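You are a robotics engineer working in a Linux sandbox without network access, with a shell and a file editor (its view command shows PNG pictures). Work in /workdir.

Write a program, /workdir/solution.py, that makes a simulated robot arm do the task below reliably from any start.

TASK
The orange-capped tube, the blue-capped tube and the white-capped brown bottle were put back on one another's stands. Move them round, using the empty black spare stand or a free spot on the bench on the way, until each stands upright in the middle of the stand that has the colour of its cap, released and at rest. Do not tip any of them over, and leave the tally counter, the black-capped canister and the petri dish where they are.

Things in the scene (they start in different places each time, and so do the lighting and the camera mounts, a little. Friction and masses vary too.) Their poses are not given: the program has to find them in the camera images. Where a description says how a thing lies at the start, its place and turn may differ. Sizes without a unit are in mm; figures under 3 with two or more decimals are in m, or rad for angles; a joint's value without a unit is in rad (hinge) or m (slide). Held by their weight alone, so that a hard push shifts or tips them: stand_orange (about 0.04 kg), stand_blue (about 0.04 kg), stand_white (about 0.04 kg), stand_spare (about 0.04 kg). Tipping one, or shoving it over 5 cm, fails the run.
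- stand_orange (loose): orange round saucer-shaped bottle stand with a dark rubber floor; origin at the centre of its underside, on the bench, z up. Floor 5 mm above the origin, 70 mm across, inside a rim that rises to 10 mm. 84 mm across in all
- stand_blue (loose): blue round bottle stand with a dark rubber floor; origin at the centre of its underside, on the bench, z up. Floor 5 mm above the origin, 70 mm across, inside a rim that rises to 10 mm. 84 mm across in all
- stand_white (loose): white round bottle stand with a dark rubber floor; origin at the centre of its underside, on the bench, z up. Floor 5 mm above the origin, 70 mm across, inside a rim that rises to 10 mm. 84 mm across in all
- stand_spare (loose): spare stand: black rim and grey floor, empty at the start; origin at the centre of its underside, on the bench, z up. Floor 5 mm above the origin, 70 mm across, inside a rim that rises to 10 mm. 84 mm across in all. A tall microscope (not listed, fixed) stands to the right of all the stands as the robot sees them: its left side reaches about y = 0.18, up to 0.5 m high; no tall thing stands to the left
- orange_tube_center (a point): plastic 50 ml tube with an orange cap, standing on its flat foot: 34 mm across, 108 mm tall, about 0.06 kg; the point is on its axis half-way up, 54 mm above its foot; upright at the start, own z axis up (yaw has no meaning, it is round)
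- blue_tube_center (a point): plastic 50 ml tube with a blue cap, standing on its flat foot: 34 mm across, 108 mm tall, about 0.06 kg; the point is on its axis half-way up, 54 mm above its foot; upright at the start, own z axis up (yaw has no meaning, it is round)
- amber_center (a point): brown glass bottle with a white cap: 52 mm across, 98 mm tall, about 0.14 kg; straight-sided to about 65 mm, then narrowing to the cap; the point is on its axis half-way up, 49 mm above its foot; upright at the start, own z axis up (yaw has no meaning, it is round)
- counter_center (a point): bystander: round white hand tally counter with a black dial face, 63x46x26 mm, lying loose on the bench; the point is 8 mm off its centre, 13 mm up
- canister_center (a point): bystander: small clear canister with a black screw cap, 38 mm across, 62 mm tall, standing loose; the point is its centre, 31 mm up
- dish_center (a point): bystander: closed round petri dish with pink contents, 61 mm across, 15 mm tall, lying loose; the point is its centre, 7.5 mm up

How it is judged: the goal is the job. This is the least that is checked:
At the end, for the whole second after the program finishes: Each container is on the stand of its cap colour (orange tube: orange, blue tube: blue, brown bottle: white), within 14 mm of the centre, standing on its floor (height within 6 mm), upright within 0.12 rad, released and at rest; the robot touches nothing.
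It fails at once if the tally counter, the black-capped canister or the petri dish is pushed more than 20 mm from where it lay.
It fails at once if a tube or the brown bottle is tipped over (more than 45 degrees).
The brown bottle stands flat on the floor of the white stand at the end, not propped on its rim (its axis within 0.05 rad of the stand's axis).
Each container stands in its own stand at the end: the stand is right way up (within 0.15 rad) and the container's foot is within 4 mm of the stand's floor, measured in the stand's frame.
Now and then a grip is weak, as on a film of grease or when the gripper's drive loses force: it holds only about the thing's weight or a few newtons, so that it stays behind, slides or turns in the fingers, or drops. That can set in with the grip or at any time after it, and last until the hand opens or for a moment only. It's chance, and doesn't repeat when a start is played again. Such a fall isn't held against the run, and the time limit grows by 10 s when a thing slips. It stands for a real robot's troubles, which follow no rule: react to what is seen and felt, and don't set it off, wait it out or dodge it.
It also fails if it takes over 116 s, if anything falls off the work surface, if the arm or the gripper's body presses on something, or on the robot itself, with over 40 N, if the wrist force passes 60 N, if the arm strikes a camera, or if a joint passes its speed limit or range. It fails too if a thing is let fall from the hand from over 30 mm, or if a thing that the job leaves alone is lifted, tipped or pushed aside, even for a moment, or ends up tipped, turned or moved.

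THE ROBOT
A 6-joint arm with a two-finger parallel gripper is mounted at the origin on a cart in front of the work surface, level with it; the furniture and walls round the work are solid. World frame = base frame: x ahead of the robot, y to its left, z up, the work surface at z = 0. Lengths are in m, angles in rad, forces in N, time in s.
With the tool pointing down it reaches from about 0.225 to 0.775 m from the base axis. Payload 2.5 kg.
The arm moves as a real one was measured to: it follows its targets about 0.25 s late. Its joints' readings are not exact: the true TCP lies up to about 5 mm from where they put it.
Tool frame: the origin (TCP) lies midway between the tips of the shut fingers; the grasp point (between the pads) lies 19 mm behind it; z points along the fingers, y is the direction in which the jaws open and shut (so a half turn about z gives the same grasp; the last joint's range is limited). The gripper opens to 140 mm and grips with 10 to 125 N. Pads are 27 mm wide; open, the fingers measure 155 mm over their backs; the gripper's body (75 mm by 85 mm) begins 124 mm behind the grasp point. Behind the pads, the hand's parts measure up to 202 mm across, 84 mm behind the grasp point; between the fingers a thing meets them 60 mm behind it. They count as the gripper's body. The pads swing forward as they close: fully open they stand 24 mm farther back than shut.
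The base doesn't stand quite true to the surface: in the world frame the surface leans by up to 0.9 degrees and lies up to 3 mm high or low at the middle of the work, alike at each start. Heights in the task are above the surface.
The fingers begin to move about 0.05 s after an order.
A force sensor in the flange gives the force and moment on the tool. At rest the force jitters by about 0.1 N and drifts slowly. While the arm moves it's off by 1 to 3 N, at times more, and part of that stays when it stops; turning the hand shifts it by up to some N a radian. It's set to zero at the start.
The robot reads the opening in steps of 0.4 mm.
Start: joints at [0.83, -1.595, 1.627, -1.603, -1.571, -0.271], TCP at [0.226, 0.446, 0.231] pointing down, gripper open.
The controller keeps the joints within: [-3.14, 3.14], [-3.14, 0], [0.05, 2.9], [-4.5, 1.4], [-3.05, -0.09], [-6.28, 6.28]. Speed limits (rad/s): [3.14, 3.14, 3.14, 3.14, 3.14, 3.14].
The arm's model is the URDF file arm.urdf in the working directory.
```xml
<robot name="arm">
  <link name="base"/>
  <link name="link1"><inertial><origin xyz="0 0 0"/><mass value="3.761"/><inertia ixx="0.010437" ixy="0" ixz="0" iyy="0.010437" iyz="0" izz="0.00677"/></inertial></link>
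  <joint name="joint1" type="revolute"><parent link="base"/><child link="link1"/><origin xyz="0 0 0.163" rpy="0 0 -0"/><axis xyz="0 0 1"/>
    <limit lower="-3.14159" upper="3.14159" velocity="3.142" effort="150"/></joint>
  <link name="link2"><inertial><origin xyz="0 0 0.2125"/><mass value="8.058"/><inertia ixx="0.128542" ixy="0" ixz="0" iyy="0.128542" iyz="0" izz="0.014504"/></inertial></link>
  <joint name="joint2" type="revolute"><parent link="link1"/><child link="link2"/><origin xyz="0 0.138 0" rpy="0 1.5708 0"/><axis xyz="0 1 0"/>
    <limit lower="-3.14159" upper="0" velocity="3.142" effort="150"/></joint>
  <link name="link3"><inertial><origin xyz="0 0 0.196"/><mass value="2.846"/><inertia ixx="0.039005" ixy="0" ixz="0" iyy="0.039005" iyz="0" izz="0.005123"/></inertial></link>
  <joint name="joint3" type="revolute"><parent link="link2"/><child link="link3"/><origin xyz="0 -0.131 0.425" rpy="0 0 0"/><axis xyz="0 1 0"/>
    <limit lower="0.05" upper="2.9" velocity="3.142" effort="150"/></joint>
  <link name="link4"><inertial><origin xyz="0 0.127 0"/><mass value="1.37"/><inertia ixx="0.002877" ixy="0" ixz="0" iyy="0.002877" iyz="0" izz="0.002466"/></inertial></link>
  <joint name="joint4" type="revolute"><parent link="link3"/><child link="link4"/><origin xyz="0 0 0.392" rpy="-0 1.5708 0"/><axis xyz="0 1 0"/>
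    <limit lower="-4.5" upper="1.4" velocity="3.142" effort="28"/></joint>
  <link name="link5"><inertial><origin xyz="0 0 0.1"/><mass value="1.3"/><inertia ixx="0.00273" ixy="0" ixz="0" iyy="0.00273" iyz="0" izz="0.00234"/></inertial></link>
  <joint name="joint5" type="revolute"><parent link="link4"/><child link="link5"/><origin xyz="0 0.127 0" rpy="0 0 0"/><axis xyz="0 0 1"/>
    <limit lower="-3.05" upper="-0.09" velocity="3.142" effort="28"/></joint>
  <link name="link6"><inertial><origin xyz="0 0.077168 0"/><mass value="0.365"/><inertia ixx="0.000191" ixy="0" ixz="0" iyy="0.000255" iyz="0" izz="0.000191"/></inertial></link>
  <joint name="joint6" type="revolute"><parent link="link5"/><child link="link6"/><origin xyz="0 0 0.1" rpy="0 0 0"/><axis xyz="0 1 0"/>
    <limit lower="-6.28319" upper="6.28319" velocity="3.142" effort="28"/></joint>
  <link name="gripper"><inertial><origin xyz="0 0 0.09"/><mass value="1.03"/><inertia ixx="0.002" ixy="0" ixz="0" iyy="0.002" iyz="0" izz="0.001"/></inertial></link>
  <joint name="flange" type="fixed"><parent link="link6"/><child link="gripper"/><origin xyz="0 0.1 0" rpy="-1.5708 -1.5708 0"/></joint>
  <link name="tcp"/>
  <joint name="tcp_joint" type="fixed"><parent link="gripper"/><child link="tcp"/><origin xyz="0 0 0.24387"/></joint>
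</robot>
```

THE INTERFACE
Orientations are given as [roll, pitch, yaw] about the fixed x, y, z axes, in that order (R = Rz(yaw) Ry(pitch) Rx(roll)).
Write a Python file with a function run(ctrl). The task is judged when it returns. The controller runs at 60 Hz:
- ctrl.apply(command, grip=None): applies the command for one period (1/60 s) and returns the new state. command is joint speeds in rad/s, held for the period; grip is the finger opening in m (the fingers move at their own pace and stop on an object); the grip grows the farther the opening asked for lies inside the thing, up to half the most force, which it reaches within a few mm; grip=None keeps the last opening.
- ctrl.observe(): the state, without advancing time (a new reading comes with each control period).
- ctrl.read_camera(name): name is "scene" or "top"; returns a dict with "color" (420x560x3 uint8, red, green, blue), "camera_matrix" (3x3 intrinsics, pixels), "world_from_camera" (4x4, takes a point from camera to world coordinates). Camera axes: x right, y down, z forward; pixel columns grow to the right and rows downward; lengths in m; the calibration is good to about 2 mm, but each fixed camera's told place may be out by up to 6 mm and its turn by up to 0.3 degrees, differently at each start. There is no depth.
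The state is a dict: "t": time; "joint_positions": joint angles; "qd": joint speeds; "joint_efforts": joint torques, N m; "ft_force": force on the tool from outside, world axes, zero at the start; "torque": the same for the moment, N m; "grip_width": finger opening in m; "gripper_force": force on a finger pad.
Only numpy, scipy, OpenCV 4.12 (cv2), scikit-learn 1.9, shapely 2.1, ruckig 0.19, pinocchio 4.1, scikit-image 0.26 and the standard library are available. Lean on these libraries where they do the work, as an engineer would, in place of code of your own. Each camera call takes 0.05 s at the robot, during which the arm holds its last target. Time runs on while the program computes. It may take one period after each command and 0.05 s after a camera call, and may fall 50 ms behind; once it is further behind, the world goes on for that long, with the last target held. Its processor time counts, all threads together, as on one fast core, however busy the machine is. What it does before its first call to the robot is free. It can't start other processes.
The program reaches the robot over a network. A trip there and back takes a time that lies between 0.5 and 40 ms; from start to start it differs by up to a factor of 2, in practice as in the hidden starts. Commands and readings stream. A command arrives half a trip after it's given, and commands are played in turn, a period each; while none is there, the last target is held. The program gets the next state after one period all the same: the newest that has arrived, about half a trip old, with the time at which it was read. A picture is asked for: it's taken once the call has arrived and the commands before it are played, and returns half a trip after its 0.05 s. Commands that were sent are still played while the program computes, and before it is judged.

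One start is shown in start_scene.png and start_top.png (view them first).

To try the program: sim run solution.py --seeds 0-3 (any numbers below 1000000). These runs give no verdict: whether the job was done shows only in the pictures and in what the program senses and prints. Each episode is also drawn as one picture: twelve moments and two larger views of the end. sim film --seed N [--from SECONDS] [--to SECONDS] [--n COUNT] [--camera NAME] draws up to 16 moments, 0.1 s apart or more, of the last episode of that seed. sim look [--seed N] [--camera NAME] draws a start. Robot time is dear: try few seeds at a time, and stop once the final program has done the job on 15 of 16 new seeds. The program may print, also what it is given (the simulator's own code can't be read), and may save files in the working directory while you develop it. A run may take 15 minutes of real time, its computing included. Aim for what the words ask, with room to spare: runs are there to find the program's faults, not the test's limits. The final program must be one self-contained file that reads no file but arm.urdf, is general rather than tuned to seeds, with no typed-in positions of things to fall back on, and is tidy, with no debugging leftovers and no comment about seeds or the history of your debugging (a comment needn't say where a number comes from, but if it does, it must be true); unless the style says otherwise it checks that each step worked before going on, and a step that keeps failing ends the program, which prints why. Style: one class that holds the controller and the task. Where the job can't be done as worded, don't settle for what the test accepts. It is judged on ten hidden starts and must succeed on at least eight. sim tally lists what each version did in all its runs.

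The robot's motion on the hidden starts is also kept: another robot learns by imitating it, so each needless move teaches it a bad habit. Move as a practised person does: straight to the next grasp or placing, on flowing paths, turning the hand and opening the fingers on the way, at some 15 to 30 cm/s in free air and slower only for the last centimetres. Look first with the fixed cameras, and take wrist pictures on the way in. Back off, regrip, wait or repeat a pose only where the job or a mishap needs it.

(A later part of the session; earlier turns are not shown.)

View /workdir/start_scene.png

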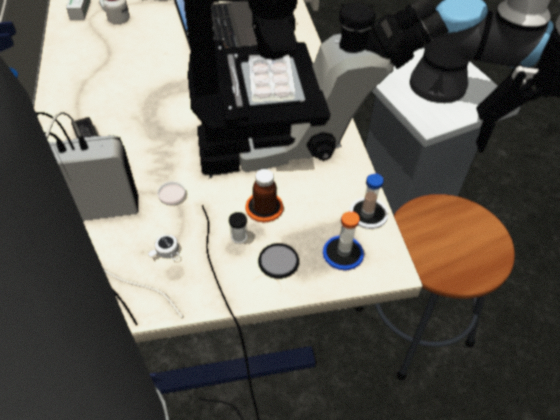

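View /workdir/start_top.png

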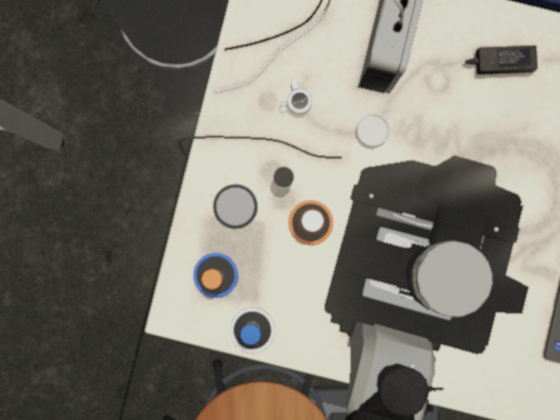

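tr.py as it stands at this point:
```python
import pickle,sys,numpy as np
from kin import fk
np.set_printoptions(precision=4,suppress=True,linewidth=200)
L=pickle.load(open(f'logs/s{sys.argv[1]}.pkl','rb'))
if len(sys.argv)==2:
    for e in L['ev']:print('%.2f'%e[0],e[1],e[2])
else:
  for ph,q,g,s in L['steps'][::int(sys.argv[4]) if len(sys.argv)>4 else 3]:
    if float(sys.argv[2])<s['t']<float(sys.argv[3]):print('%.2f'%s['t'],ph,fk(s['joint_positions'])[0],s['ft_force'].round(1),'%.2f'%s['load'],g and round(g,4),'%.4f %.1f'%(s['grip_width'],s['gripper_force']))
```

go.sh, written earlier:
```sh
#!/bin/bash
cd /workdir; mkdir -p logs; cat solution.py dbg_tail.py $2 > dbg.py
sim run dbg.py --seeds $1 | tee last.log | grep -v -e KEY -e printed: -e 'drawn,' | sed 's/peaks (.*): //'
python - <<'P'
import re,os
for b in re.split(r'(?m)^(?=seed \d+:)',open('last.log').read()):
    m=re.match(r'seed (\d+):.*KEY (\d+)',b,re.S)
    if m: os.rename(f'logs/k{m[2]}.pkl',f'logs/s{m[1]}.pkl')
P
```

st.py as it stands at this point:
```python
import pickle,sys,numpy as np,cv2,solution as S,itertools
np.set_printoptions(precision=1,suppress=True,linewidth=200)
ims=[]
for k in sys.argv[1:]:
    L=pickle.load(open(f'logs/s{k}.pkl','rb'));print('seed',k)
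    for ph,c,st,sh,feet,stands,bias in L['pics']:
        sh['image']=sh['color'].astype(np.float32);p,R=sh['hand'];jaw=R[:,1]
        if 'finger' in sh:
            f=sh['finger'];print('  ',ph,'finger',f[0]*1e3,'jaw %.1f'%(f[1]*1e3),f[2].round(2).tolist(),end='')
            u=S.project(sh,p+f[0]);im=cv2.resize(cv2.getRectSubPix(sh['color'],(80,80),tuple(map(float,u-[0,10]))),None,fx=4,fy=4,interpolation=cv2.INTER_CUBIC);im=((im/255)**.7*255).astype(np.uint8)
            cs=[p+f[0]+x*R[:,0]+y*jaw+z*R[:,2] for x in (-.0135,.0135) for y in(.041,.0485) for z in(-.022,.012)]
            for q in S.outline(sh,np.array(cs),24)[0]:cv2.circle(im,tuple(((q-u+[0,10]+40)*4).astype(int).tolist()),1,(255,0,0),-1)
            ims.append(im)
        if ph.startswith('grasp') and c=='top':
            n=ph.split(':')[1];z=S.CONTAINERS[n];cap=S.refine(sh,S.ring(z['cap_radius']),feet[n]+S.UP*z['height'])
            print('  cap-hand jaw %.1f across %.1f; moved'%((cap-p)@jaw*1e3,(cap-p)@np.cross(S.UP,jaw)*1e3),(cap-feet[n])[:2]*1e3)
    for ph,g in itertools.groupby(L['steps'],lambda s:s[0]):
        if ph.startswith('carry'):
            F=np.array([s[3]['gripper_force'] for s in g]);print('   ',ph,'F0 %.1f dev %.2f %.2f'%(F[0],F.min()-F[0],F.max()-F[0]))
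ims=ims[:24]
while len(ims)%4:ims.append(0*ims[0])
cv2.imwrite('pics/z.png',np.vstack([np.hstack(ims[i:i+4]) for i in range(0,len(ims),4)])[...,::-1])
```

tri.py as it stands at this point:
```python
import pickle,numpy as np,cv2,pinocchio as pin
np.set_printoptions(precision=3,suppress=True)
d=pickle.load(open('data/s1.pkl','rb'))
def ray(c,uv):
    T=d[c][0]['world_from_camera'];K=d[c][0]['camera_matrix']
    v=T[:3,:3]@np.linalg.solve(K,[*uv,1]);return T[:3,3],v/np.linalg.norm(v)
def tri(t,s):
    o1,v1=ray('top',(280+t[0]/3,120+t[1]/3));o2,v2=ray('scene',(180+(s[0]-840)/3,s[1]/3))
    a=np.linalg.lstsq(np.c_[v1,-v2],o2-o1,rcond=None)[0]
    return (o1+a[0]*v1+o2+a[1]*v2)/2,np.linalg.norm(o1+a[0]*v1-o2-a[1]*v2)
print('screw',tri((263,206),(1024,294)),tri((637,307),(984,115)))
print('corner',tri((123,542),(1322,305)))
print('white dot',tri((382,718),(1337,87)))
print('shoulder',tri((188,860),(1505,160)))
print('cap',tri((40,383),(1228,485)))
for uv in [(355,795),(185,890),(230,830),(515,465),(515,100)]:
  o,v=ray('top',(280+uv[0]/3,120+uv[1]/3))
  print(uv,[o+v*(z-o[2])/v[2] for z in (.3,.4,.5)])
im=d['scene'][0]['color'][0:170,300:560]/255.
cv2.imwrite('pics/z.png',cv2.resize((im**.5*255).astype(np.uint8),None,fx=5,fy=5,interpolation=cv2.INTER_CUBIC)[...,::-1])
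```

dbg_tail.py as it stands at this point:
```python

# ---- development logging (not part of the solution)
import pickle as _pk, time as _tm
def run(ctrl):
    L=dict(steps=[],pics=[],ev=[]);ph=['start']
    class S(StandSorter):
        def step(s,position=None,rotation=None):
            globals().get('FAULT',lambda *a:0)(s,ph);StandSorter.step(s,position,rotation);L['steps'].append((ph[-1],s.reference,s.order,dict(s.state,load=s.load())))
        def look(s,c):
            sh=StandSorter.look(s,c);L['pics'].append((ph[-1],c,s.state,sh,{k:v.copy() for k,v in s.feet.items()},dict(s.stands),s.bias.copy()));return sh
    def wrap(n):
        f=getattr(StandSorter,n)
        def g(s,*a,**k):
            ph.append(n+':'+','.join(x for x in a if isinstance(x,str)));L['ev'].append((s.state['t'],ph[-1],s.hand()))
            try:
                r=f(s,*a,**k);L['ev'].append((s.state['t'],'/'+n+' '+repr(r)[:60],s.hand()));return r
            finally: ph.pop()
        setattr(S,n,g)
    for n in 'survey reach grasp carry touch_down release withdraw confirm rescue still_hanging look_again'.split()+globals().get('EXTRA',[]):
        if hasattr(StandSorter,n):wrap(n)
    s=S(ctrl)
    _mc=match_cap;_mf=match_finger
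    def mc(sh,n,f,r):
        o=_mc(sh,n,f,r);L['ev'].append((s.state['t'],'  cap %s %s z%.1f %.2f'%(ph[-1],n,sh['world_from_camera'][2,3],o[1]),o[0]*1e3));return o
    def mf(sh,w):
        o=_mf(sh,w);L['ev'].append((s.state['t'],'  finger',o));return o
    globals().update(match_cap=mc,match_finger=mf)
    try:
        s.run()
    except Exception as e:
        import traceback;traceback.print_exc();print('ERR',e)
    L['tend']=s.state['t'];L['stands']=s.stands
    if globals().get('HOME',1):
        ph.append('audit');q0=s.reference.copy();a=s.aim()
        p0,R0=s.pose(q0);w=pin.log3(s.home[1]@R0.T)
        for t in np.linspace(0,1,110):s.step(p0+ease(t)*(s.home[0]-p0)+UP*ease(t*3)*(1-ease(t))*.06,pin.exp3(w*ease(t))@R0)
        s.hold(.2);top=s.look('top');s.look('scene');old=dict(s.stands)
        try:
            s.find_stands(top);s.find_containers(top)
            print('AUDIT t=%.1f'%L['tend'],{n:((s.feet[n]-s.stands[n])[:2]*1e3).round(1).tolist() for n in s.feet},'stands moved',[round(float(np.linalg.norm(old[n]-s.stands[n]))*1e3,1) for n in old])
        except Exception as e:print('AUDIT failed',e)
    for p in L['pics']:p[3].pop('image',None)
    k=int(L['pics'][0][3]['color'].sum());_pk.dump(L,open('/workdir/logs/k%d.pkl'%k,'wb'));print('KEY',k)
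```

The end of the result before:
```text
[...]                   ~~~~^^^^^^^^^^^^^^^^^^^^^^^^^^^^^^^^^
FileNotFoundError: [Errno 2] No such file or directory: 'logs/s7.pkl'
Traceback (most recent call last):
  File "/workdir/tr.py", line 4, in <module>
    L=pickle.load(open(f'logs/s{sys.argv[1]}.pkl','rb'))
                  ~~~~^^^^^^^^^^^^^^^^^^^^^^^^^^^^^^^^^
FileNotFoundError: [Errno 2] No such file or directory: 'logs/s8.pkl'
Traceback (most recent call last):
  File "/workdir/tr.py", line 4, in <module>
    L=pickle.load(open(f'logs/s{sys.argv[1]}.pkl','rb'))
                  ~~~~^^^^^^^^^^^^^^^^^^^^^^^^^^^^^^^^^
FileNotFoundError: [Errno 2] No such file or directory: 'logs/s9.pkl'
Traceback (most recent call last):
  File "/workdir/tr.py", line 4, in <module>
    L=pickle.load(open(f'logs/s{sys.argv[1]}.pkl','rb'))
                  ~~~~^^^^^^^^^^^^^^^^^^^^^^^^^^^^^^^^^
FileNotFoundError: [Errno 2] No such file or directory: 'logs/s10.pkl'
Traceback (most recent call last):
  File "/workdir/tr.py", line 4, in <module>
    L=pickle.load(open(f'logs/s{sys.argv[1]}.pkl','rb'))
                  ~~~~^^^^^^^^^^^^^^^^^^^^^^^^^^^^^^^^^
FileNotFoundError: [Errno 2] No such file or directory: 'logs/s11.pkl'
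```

```bash
cd /workdir; sed -i 's/w=pin.log3(s.home\[1\]@R0.T)/w=np.zeros(3)/; s/s.home\[0\]/s.lookout/' dbg_tail.py; ./go.sh 7-10; for s in 7 8 9 10; do echo == $s; python tr.py $s | grep -e ' cap' -e finger -e /touch; done
cat > cf.py <<'E'
import pickle,sys,numpy as np,cv2,solution as S
ims=[]
for k in sys.argv[1:]:
    L=pickle.load(open(f'logs/s{k}.pkl','rb'));last=None
    for ph,c,st,sh,feet,stands,bias in L['pics']:
        if ph.startswith('confirm'):
            p=sh['hand'][0];n=min(feet,key=lambda n:np.linalg.norm((feet[n]-p)[:2]));u=S.project(sh,feet[n]+S.UP*.1)
            im=cv2.resize(cv2.getRectSubPix(sh['color'],(70,70),tuple(map(float,u))),None,fx=3,fy=3,interpolation=cv2.INTER_CUBIC);im=((im/255)**.7*255).astype(np.uint8)
            cv2.putText(im,f'{k} {n} {c}',(3,15),0,.55,(255,255,0),2);cv2.circle(im,(105,105),2,(255,0,0),-1);ims.append(im)
while len(ims)%8:ims.append(0*ims[0])
cv2.imwrite('pics/z.png',np.vstack([np.hstack(ims[i:i+8]) for i in range(0,len(ims),8)])[...,::-1])
E
python cf.py 7 8 9 10
```

View /workdir/pics/z.png

```text
seed 7: ran (29.68 s, 0.17 s of it while the program computed)
  {'wrist_N': 13.52, 'joint_speed': 0.33}
    4.9 s: the blue-capped container was not seen in the middle of its stand
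    16.5 s: the orange-capped container was not seen in the middle of its stand
    22.8 s: the blue-capped container slipped
    Done: each container stands on its own stand.
    AUDIT t=26.2 {'white': [0.2, -0.0], 'blue': [0.2, 0.3], 'orange': [-0.9, -0.4]} stands moved [0.0, 0.0, 0.0, 0.0]
seed 8: ran (27.25 s, 0.12 s of it while the program computed)
  {'wrist_N': 13.58, 'joint_speed': 0.33}
    5.3 s: the orange-capped container was not seen in the middle of its stand
    16.3 s: the white-capped container was not seen in the middle of its stand
    Done: each container stands on its own stand.
    AUDIT t=23.7 {'white': [-0.2, 0.4], 'blue': [-0.9, -0.5], 'orange': [-0.1, 0.6]} stands moved [0.0, 0.2, 0.0, 0.0]
seed 9: ran (21.81 s, 0.06 s of it while the program computed)
  {'wrist_N': 13.89, 'joint_speed': 0.36}
    Done: each container stands on its own stand.
    AUDIT t=18.3 {'white': [0.6, 0.1], 'orange': [-0.1, 0.4], 'blue': [-0.4, 0.1]} stands moved [0.1, 0.4, 0.2, 0.0]
seed 10: ran (31.02 s, 0.17 s of it while the program computed)
  {'wrist_N': 13.88, 'joint_speed': 0.37}
    4.8 s: the orange-capped container was not seen in the middle of its stand
    12.4 s: the blue-capped container was not seen in the middle of its stand
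    23.9 s: the orange-capped container slipped
    Done: each container stands on its own stand.
    AUDIT t=27.5 {'white': [-0.4, -0.5], 'orange': [-0.3, -1.2], 'blue': [0.3, -0.3]} stands moved [0.1, 0.3, 0.7, 0.0]
4 run
== 7
0.10   cap survey: orange z0.9 0.75 [-4.  5.  0.]
0.10   cap survey: blue z0.9 0.63 [-6.  3.  0.]
1.32   finger -0.0029999999999999884
1.32   cap reach:blue blue z1.4 0.72 [0. 0. 0.]
4.12 /touch_down np.float64(0.0594364452963134) [0.5788 0.4014 0.0593]
4.83   cap confirm: blue z0.9 0.15 [-1. -1. -0.]
4.89   cap confirm: blue z1.4 0.34 [5. 1. 0.]
7.74   cap survey: orange z0.9 0.75 [0. 1. 0.]
7.74   cap survey: blue z0.9 0.71 [-1. -1. -0.]
9.22   finger -0.002499999999999986
9.22   cap reach:white white z1.4 0.81 [0. 0. 0.]
11.66 /touch_down np.float64(0.0568497952827972) [0.4073 0.3074 0.0567]
12.39   cap confirm: white z0.9 0.14 [7. 1. 0.]
12.44   cap confirm: white z1.4 0.75 [ 1. -0.  0.]
12.99   finger -0.0024999999999999875
12.99   cap reach:orange orange z1.4 0.81 [0. 0. 0.]
15.69 /touch_down np.float64(0.058508466205864654) [0.4612 0.4121 0.0583]
16.41   cap confirm: orange z0.9 0.18 [  7. -13.   0.]
16.47   cap confirm: orange z1.4 0.37 [ 3. -4.  0.]
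18.82   cap survey: orange z0.9 0.75 [ 1. -1.  0.]
18.82   cap survey: blue z0.9 0.71 [ 0. -1.  0.]
20.85   finger -0.0019999999999999866
20.85   cap reach:blue blue z1.4 0.61 [ 1. -1.  0.]
22.62 /touch_down np.float64(0.057881927861351226) [0.5788 0.4024 0.0576]
25.08 /touch_down np.float64(0.05653756181782481) [0.541  0.2544 0.0564]
26.18   cap confirm: blue z0.9 0.69 [-0. -2. -0.]
== 8
0.10   cap survey: orange z0.9 0.76 [6. 2. 0.]
0.10   cap survey: blue z0.9 0.69 [5. 0. 0.]
1.93   finger -0.00449999999999999
1.93   cap reach:orange orange z1.4 0.80 [0. 0. 0.]
4.48 /touch_down np.float64(0.057316915351839595) [0.3998 0.3083 0.0571]
5.21   cap confirm: orange z0.9 0.09 [-3. -7. -0.]
5.26   cap confirm: orange z1.4 0.41 [ 2. -0.  0.]
7.46   cap survey: orange z0.9 0.74 [1. 0. 0.]
7.46   cap survey: blue z0.9 0.69 [ 0. -1.  0.]
9.47   finger -0.003999999999999988
9.47   cap reach:blue blue z1.4 0.69 [0. 0. 0.]
11.97 /touch_down np.float64(0.0567537734961867) [0.5298 0.2896 0.0566]
12.69   cap confirm: blue z0.9 0.14 [-5. -2. -0.]
12.75   cap confirm: blue z1.4 0.73 [-0. -0. -0.]
13.23   finger -0.0039999999999999905
13.23   cap reach:white white z1.4 0.27 [-7.  8.  0.]
15.53 /touch_down np.float64(0.058592976085271836) [0.5758 0.3963 0.0584]
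16.25   cap confirm: white z0.9 0.11 [-14.  14.   0.]
16.30   cap confirm: white z1.4 0.35 [ 7. 13.  0.]
19.18   cap survey: orange z0.9 0.74 [0. 0. 0.]
19.18   cap survey: blue z0.9 0.77 [0. 1. 0.]
20.34   finger -0.005499999999999994
20.34   cap reach:orange orange z1.4 0.61 [0. 1. 0.]
22.66 /touch_down np.float64(0.05867791525083668) [0.4588 0.403  0.0585]
23.74   cap confirm: orange z0.9 0.64 [ 1. -0.  0.]
== 9
0.10   cap survey: orange z0.9 0.72 [-8.  3.  0.]
0.10   cap survey: blue z0.9 0.70 [-10.   1.   0.]
2.05   finger 0.0045000000000000265
2.05   cap reach:blue blue z1.4 0.76 [0. 1. 0.]
4.58 /touch_down np.float64(0.05714982513888178) [0.442  0.4122 0.057 ]
5.30   cap confirm: blue z0.9 0.20 [ 3. -2.  0.]
5.36   cap confirm: blue z1.4 0.48 [ 2. -3.  0.]
6.04   finger 0.004500000000000025
6.04   cap reach:white white z1.4 0.84 [0. 0. 0.]
9.29 /touch_down np.float64(0.060026277570688326) [0.5715 0.4097 0.0599]
10.01   cap confirm: white z0.9 0.46 [-3. -5. -0.]
10.47   finger 0.005000000000000025
10.47   cap reach:orange orange z1.4 0.80 [0. 0. 0.]
13.11 /touch_down np.float64(0.05674525201868072) [0.4083 0.2268 0.0566]
13.82   cap confirm: orange z0.9 0.28 [1. 3. 0.]
13.88   cap confirm: orange z1.4 0.79 [-1. -0. -0.]
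14.69   finger 0.004000000000000024
14.69   cap reach:blue blue z1.4 0.65 [ 0. -1.  0.]
17.21 /touch_down np.float64(0.05752720717699762) [0.5233 0.3087 0.0573]
18.31   cap confirm: blue z0.9 0.75 [-1. -0. -0.]
== 10
0.10   cap survey: orange z0.9 0.74 [-2.  2.  0.]
0.10   cap survey: blue z0.9 0.78 [0. 4. 0.]
1.60   finger -0.0029999999999999875
1.60   cap reach:orange orange z1.4 0.78 [0. 0. 0.]
4.00 /touch_down np.float64(0.058930332067613146) [0.5854 0.4099 0.0588]
4.72   cap confirm: orange z0.9 0.20 [ 2. -2.  0.]
4.77   cap confirm: orange z1.4 0.19 [ 1. -1.  0.]
7.67   cap survey: orange z0.9 0.69 [-1. -1. -0.]
7.67   cap survey: blue z0.9 0.78 [1. 1. 0.]
9.29   finger -0.00299999999999999
9.29   cap reach:blue blue z1.4 0.70 [0. 0. 0.]
11.62 /touch_down np.float64(0.0587348821433166) [0.4842 0.3315 0.0586]
12.34   cap confirm: blue z0.9 0.38 [-1. -0. -0.]
12.39   cap confirm: blue z1.4 0.34 [ 2. -0.  0.]
15.16   cap survey: orange z0.9 0.69 [-1. -2. -0.]
15.16   cap survey: blue z0.9 0.75 [-1. -1. -0.]
17.39   finger -0.002499999999999987
17.39   cap reach:white white z1.4 0.83 [0. 0. 0.]
19.96 /touch_down np.float64(0.057129532757720605) [0.4254 0.2246 0.057 ]
20.69   cap confirm: white z0.9 0.37 [ 14. -14.   0.]
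20.74   cap confirm: white z1.4 0.82 [-0. -0. -0.]
21.73   finger -0.001999999999999985
21.73   cap reach:orange orange z1.4 0.66 [0. 1. 0.]
23.79 /touch_down np.float64(0.05783844532545404) [0.5849 0.4114 0.0575]
26.41 /touch_down np.float64(0.056560023494010916) [0.5648 0.2337 0.0564]
27.52   cap confirm: orange z0.9 0.65 [ 1. -3.  0.]
```

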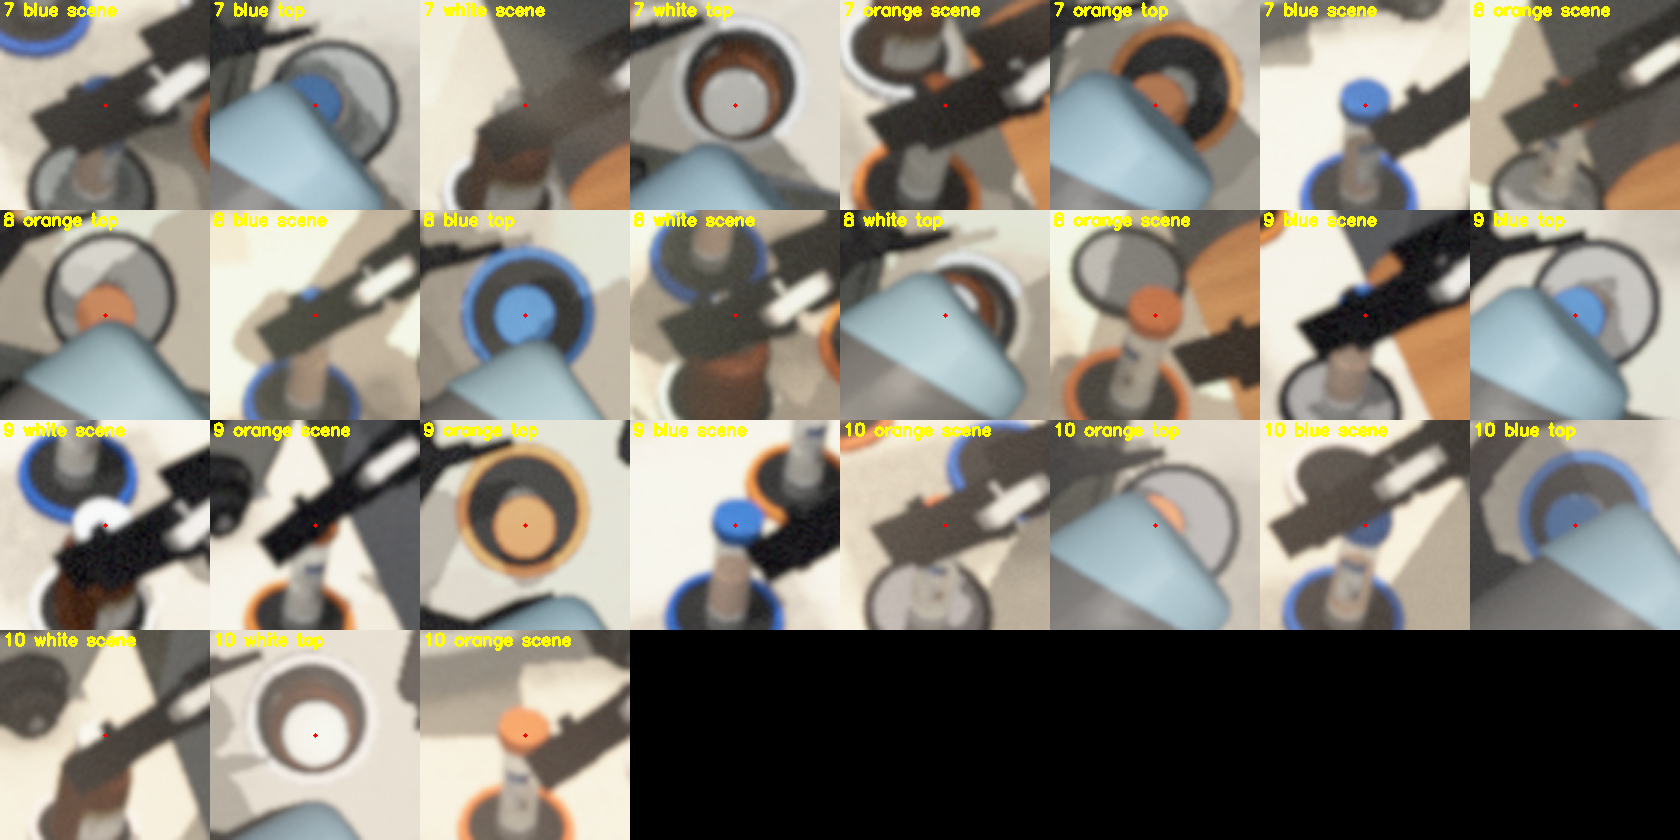

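```bash
cd /workdir; python tr.py 10 22.3 24.9 2; python tr.py 7 21.5 22.4 2
```

```text
22.32 grasp:orange [0.5848 0.4113 0.0577] [ 0.1 -2.8  0.9] -0.16 0.0391 0.0555 0.0
22.36 grasp:orange [0.5848 0.4113 0.0577] [-0.1 -2.4  0.7] -0.25 0.0357 0.0473 0.0
22.39 grasp:orange [0.5848 0.4113 0.0577] [ 0.1 -2.7  0.7] -0.15 0.0332 0.0392 0.0
22.43 grasp:orange [0.5848 0.4113 0.0578] [ 0.2 -2.5  0.6] -0.04 0.0313 0.0353 0.0
22.46 grasp:orange [0.5847 0.4114 0.0578] [ 0.4 -2.6  0.6] -0.07 0.0306 0.0326 0.0
22.49 grasp:orange [0.5848 0.4114 0.0578] [ 0.4 -2.5  1.7] -1.29 0.0306 0.0310 12.0
22.52 grasp:orange [0.5848 0.4114 0.0579] [ 0.1 -2.5  0.7] 0.07 0.0306 0.0310 14.3
22.56 grasp:orange [0.5848 0.4114 0.0579] [ 0.5 -2.7  0.8] 0.30 0.0306 0.0310 14.4
22.59 carry:orange,orange [0.5848 0.4114 0.0579] [ 0.2 -2.3  0.4] 0.10 0.0306 0.0310 14.4
22.62 carry:orange,orange [0.5847 0.4114 0.0579] [ 0.3 -2.7  0.9] 0.41 0.0306 0.0310 14.4
22.66 carry:orange,orange [0.5847 0.4114 0.058 ] [ 0.3 -2.8 -0.1] 0.96 0.0306 0.0310 14.4
22.69 carry:orange,orange [0.5846 0.4113 0.0583] [ 0.4 -2.7 -1.3] 2.22 0.0306 0.0310 10.3
22.73 still_hanging:orange [0.5846 0.4113 0.0594] [ 0.2 -2.6 -1.2] 1.44 0.0291 0.0310 10.4
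22.76 still_hanging:orange [0.5845 0.4112 0.0613] [ 0.7 -2.8 -0.3] 1.02 0.0291 0.0303 25.6
22.79 still_hanging:orange [0.5847 0.4114 0.0633] [ 0.5 -2.6  1.1] 0.14 0.0291 0.0303 28.7
22.82 still_hanging:orange [0.5848 0.4115 0.0646] [-0.1 -2.4  0.6] 0.40 0.0291 0.0303 28.8
22.86 still_hanging:orange [0.5848 0.4115 0.0652] [-0.8 -2.7  0.1] 0.59 0.0291 0.0303 28.8
22.89 still_hanging:orange [0.5848 0.4115 0.0654] [-0.2 -2.5 -0. ] 0.87 0.0291 0.0303 28.8
22.93 still_hanging:orange [0.5848 0.4114 0.0655] [-0.4 -2.8  0. ] 0.79 0.0291 0.0303 28.8
22.96 still_hanging:orange [0.5848 0.4114 0.0656] [-0.4 -2.9 -0. ] 0.79 0.0291 0.0303 28.8
22.99 still_hanging:orange [0.5847 0.4114 0.0656] [-0.1 -2.6  0.2] 0.82 0.0291 0.0303 28.8
23.02 still_hanging:orange [0.5847 0.4114 0.0656] [-0.4 -2.9 -0.2] 0.73 0.0291 0.0303 28.8
23.06 still_hanging:orange [0.5847 0.4114 0.0656] [-0.2 -3.1  0.2] 0.91 0.0291 0.0303 28.8
23.09 still_hanging:orange [0.5847 0.4114 0.0656] [-0.2 -3.  -0. ] 0.71 0.0291 0.0303 28.8
23.12 still_hanging:orange [0.5847 0.4114 0.0655] [-0.7 -2.8  0.1] 0.88 0.0291 0.0303 28.8
23.16 rescue:orange,orange [0.5847 0.4114 0.0655] [-0.2 -2.8 -0.2] 0.80 0.0291 0.0303 28.8
23.19 rescue:orange,orange [0.5847 0.4114 0.0655] [-0.1 -2.8  0. ] 0.81 0.0291 0.0303 28.8
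23.23 rescue:orange,orange [0.5847 0.4114 0.0655] [-0.5 -2.7 -0.1] 0.71 0.0291 0.0303 28.8
23.26 touch_down: [0.5847 0.4114 0.0655] [-0.3 -2.8 -0.2] 0.83 0.0291 0.0303 28.8
23.29 touch_down: [0.5847 0.4114 0.0655] [-0.4 -2.8  0.2] 0.79 0.0291 0.0303 28.8
23.32 touch_down: [0.5847 0.4114 0.0654] [-0.6 -2.8  0.4] 0.48 0.0291 0.0303 28.8
23.36 touch_down: [0.5848 0.4114 0.0651] [-0.6 -3.1  0.5] 0.65 0.0291 0.0303 28.8
23.39 touch_down: [0.5847 0.4114 0.0647] [-0.9 -2.7  0.1] 0.69 0.0291 0.0303 28.8
23.43 touch_down: [0.5847 0.4114 0.0641] [ 0.1 -2.8 -0.1] 0.80 0.0291 0.0303 28.8
23.46 touch_down: [0.5847 0.4114 0.0635] [-0.2 -3.2  0.1] 0.89 0.0291 0.0303 28.8
23.49 touch_down: [0.5847 0.4114 0.0628] [-0.1 -3.   0.2] 0.98 0.0291 0.0303 28.8
23.52 touch_down: [0.5847 0.4114 0.0622] [-0.4 -2.6  0.2] 0.91 0.0291 0.0303 28.8
23.56 touch_down: [0.5847 0.4114 0.0615] [ 0.3 -2.4  0.4] 0.91 0.0291 0.0303 28.8
23.59 touch_down: [0.5847 0.4114 0.0608] [ 0.8 -2.4  0.6] 0.81 0.0291 0.0303 28.8
23.62 touch_down: [0.5847 0.4114 0.0602] [ 0.3 -2.6  0.7] 0.83 0.0291 0.0303 28.8
23.66 touch_down: [0.5847 0.4114 0.0595] [ 0.3 -2.7  0.6] 0.90 0.0291 0.0303 28.8
23.69 touch_down: [0.5847 0.4114 0.0588] [ 0.8 -1.8  0.2] 0.82 0.0291 0.0303 28.8
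23.73 touch_down: [0.5847 0.4114 0.0582] [ 0.7 -2.4 -0.5] 0.95 0.0291 0.0303 28.8
23.76 touch_down: [0.5848 0.4114 0.0576] [-1.4 -1.8 10.3] -11.10 0.0291 0.0303 29.4
23.79 touch_down: [0.5849 0.4114 0.0575] [-3.8 -1.9 14.1] -15.87 0.0291 0.0303 29.7
23.82 release: [0.585  0.4115 0.0575] [-3.  -2.  13.5] -16.15 0.082 0.0303 29.7
23.86 release: [0.585  0.4116 0.0574] [ 0.9 -1.7  2. ] 0.32 0.082 0.0326 0.0
23.89 release: [0.5849 0.4115 0.057 ] [ 0.6 -2.7  0.3] 0.29 0.082 0.0400 0.0
23.93 release: [0.5847 0.4114 0.0568] [ 0.2 -2.6  0.3] 0.13 0.082 0.0485 0.0
23.96 reach:orange [0.5847 0.4114 0.0569] [ 0.4 -2.6  0.7] 0.08 0.082 0.0566 0.0
23.99 grasp:orange [0.5847 0.4114 0.057 ] [ 0.3 -2.7  1. ] 0.11 0.0745 0.0652 0.0
24.02 grasp:orange [0.5847 0.4114 0.0572] [-0.1 -2.6  0.5] 0.07 0.0623 0.0733 0.0
24.06 grasp:orange [0.5847 0.4114 0.0574] [ 0.2 -3.1  0.4] 0.03 0.0532 0.0722 0.0
24.09 grasp:orange [0.5848 0.4114 0.0575] [ 0.6 -2.9  0.5] -0.00 0.0463 0.0644 0.0
24.12 grasp:orange [0.5848 0.4114 0.0576] [ 0.4 -3.   0.1] 0.07 0.0411 0.0563 0.0
24.16 grasp:orange [0.5848 0.4114 0.0577] [ 0.3 -2.8  0.9] 0.13 0.0373 0.0481 0.0
24.19 grasp:orange [0.5848 0.4114 0.0578] [ 0.3 -3.  -0. ] 0.09 0.0344 0.0404 0.0
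24.23 grasp:orange [0.5848 0.4114 0.0579] [ 0.5 -2.9  0.4] -0.04 0.0322 0.0365 0.0
24.26 grasp:orange [0.5847 0.4114 0.0579] [ 0.8 -3.2  0.9] -0.29 0.0306 0.0338 0.0
24.29 grasp:orange [0.5847 0.4114 0.0579] [ 0.2 -3.5 -0.1] -0.09 0.0306 0.0318 1.5
24.32 grasp:orange [0.5847 0.4114 0.058 ] [ 0.7 -2.9  0.7] -0.09 0.0306 0.0310 12.2
24.36 grasp:orange [0.5848 0.4114 0.058 ] [ 0.7 -2.9  0.4] 0.14 0.0306 0.0310 12.7
24.39 carry:orange,orange [0.5847 0.4114 0.058 ] [ 0.7 -3.   0.5] 0.15 0.0306 0.0310 12.7
24.43 carry:orange,orange [0.5847 0.4114 0.058 ] [ 0.5 -2.7  0.4] 0.26 0.0306 0.0310 12.7
24.46 carry:orange,orange [0.5847 0.4114 0.058 ] [ 0.6 -3.   0.5] 0.47 0.0306 0.0310 12.7
24.49 carry:orange,orange [0.5847 0.4114 0.0581] [ 0.6 -3.2 -0.1] 1.25 0.0306 0.0310 12.7
24.52 carry:orange,orange [0.5846 0.4113 0.0588] [ 0.3 -3.5 -1.2] 1.63 0.0306 0.0310 12.7
24.56 carry:orange,orange [0.5845 0.4113 0.0603] [ 0.5 -2.7 -1.4] 1.82 0.0306 0.0310 12.7
24.59 carry:orange,orange [0.5845 0.4112 0.0629] [ 0.3 -2.8 -1.2] 1.86 0.0306 0.0310 12.7
24.62 carry:orange,orange [0.5844 0.4112 0.0666] [ 0.8 -2.1 -0.2] 1.47 0.0306 0.0310 12.7
24.66 carry:orange,orange [0.5845 0.4112 0.0712] [ 1.9 -3.2 -0.9] 1.30 0.0306 0.0310 12.7
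24.69 carry:orange,orange [0.5846 0.4111 0.0762] [ 1.  -2.2  0.7] 1.14 0.0306 0.0310 12.7
24.73 carry:orange,orange [0.5847 0.4109 0.0812] [ 1.  -2.2  0.4] 0.74 0.0306 0.0310 12.7
24.76 carry:orange,orange [0.5847 0.4101 0.0858] [ 1.1 -1.9  1.7] 0.75 0.0306 0.0310 12.7
24.79 carry:orange,orange [0.5846 0.4088 0.0894] [ 1.  -1.7  1.8] 0.59 0.0306 0.0310 12.7
24.82 carry:orange,orange [0.5844 0.4067 0.0918] [ 0.8 -2.3  1.1] 0.92 0.0306 0.0310 12.7
24.86 carry:orange,orange [0.5841 0.4038 0.0933] [ 1.1 -1.9  0.9] 1.27 0.0306 0.0310 12.7
24.89 carry:orange,orange [0.5836 0.3999 0.0941] [ 0.7 -1.2 -0.1] 1.70 0.0306 0.0310 12.7
21.53 grasp:blue [0.5786 0.4022 0.0577] [-2.   2.2 -1.2] -0.03 0.0332 0.0392 0.0
21.57 grasp:blue [0.5786 0.4022 0.0578] [-2.   2.2 -1. ] -0.14 0.0313 0.0353 0.2
21.60 grasp:blue [0.5786 0.4022 0.0578] [-1.4  2.3 -1. ] -0.29 0.0306 0.0326 0.2
21.63 grasp:blue [0.5787 0.4023 0.0579] [-2.1  2.7 -0.6] -1.22 0.0306 0.0314 20.4
21.67 grasp:blue [0.5787 0.4023 0.0579] [-1.6  2.4 -1.2] -0.07 0.0306 0.0314 22.4
21.70 grasp:blue [0.5787 0.4023 0.0579] [-1.9  2.1 -1.2] 0.03 0.0306 0.0314 22.5
21.73 carry:blue,blue [0.5787 0.4023 0.0579] [-1.8  2.7 -1.8] 0.16 0.0306 0.0314 22.5
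21.77 carry:blue,blue [0.5787 0.4023 0.0579] [-1.5  2.5 -1.6] 0.27 0.0306 0.0314 22.5
21.80 still_hanging:blue [0.5786 0.4023 0.058 ] [-1.9  2.8 -2. ] 1.88 0.0291 0.0310 8.5
21.83 still_hanging:blue [0.5785 0.4023 0.0583] [-2.   2.3 -2.7] 1.37 0.0291 0.0310 10.4
21.87 still_hanging:blue [0.5785 0.4023 0.059 ] [-1.6  2.4 -1.8] 1.01 0.0291 0.0303 29.7
21.90 still_hanging:blue [0.5786 0.4023 0.0596] [-1.7  2.  -1.5] 0.69 0.0291 0.0303 30.1
21.93 still_hanging:blue [0.5786 0.4024 0.0599] [-1.5  2.8 -2.2] 0.96 0.0291 0.0303 30.1
21.97 still_hanging:blue [0.5786 0.4024 0.0601] [-1.8  2.1 -2.3] 1.05 0.0291 0.0303 30.1
22.00 still_hanging:blue [0.5786 0.4024 0.0601] [-1.4  2.5 -2.2] 0.90 0.0291 0.0303 30.1
22.03 still_hanging:blue [0.5786 0.4024 0.0602] [-1.6  2.7 -2.5] 1.07 0.0291 0.0303 30.1
22.07 still_hanging:blue [0.5786 0.4024 0.0602] [-1.4  1.9 -2.8] 1.10 0.0291 0.0303 30.1
22.10 still_hanging:blue [0.5786 0.4023 0.0602] [-1.1  2.6 -2.5] 1.07 0.0291 0.0303 30.1
22.13 still_hanging:blue [0.5786 0.4024 0.0602] [-1.4  2.3 -2.5] 0.99 0.0291 0.0303 30.1
22.17 still_hanging:blue [0.5786 0.4023 0.0602] [-1.5  2.2 -2.8] 1.13 0.0291 0.0303 30.1
22.20 still_hanging:blue [0.5786 0.4023 0.0602] [-1.4  2.5 -2.5] 0.97 0.0291 0.0303 30.1
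22.23 still_hanging:blue [0.5786 0.4024 0.0602] [-2.   2.3 -2.8] 1.11 0.0291 0.0303 30.1
22.27 rescue:blue,blue [0.5786 0.4023 0.0602] [-1.7  2.6 -3. ] 1.08 0.0291 0.0303 30.1
22.30 rescue:blue,blue [0.5786 0.4023 0.0602] [-1.9  2.5 -2.7] 1.09 0.0291 0.0303 30.1
22.33 rescue:blue,blue [0.5786 0.4023 0.0602] [-1.5  2.6 -2.3] 1.11 0.0291 0.0303 30.1
22.37 touch_down: [0.5786 0.4023 0.0602] [-1.6  2.1 -2.8] 1.00 0.0291 0.0303 30.1
```

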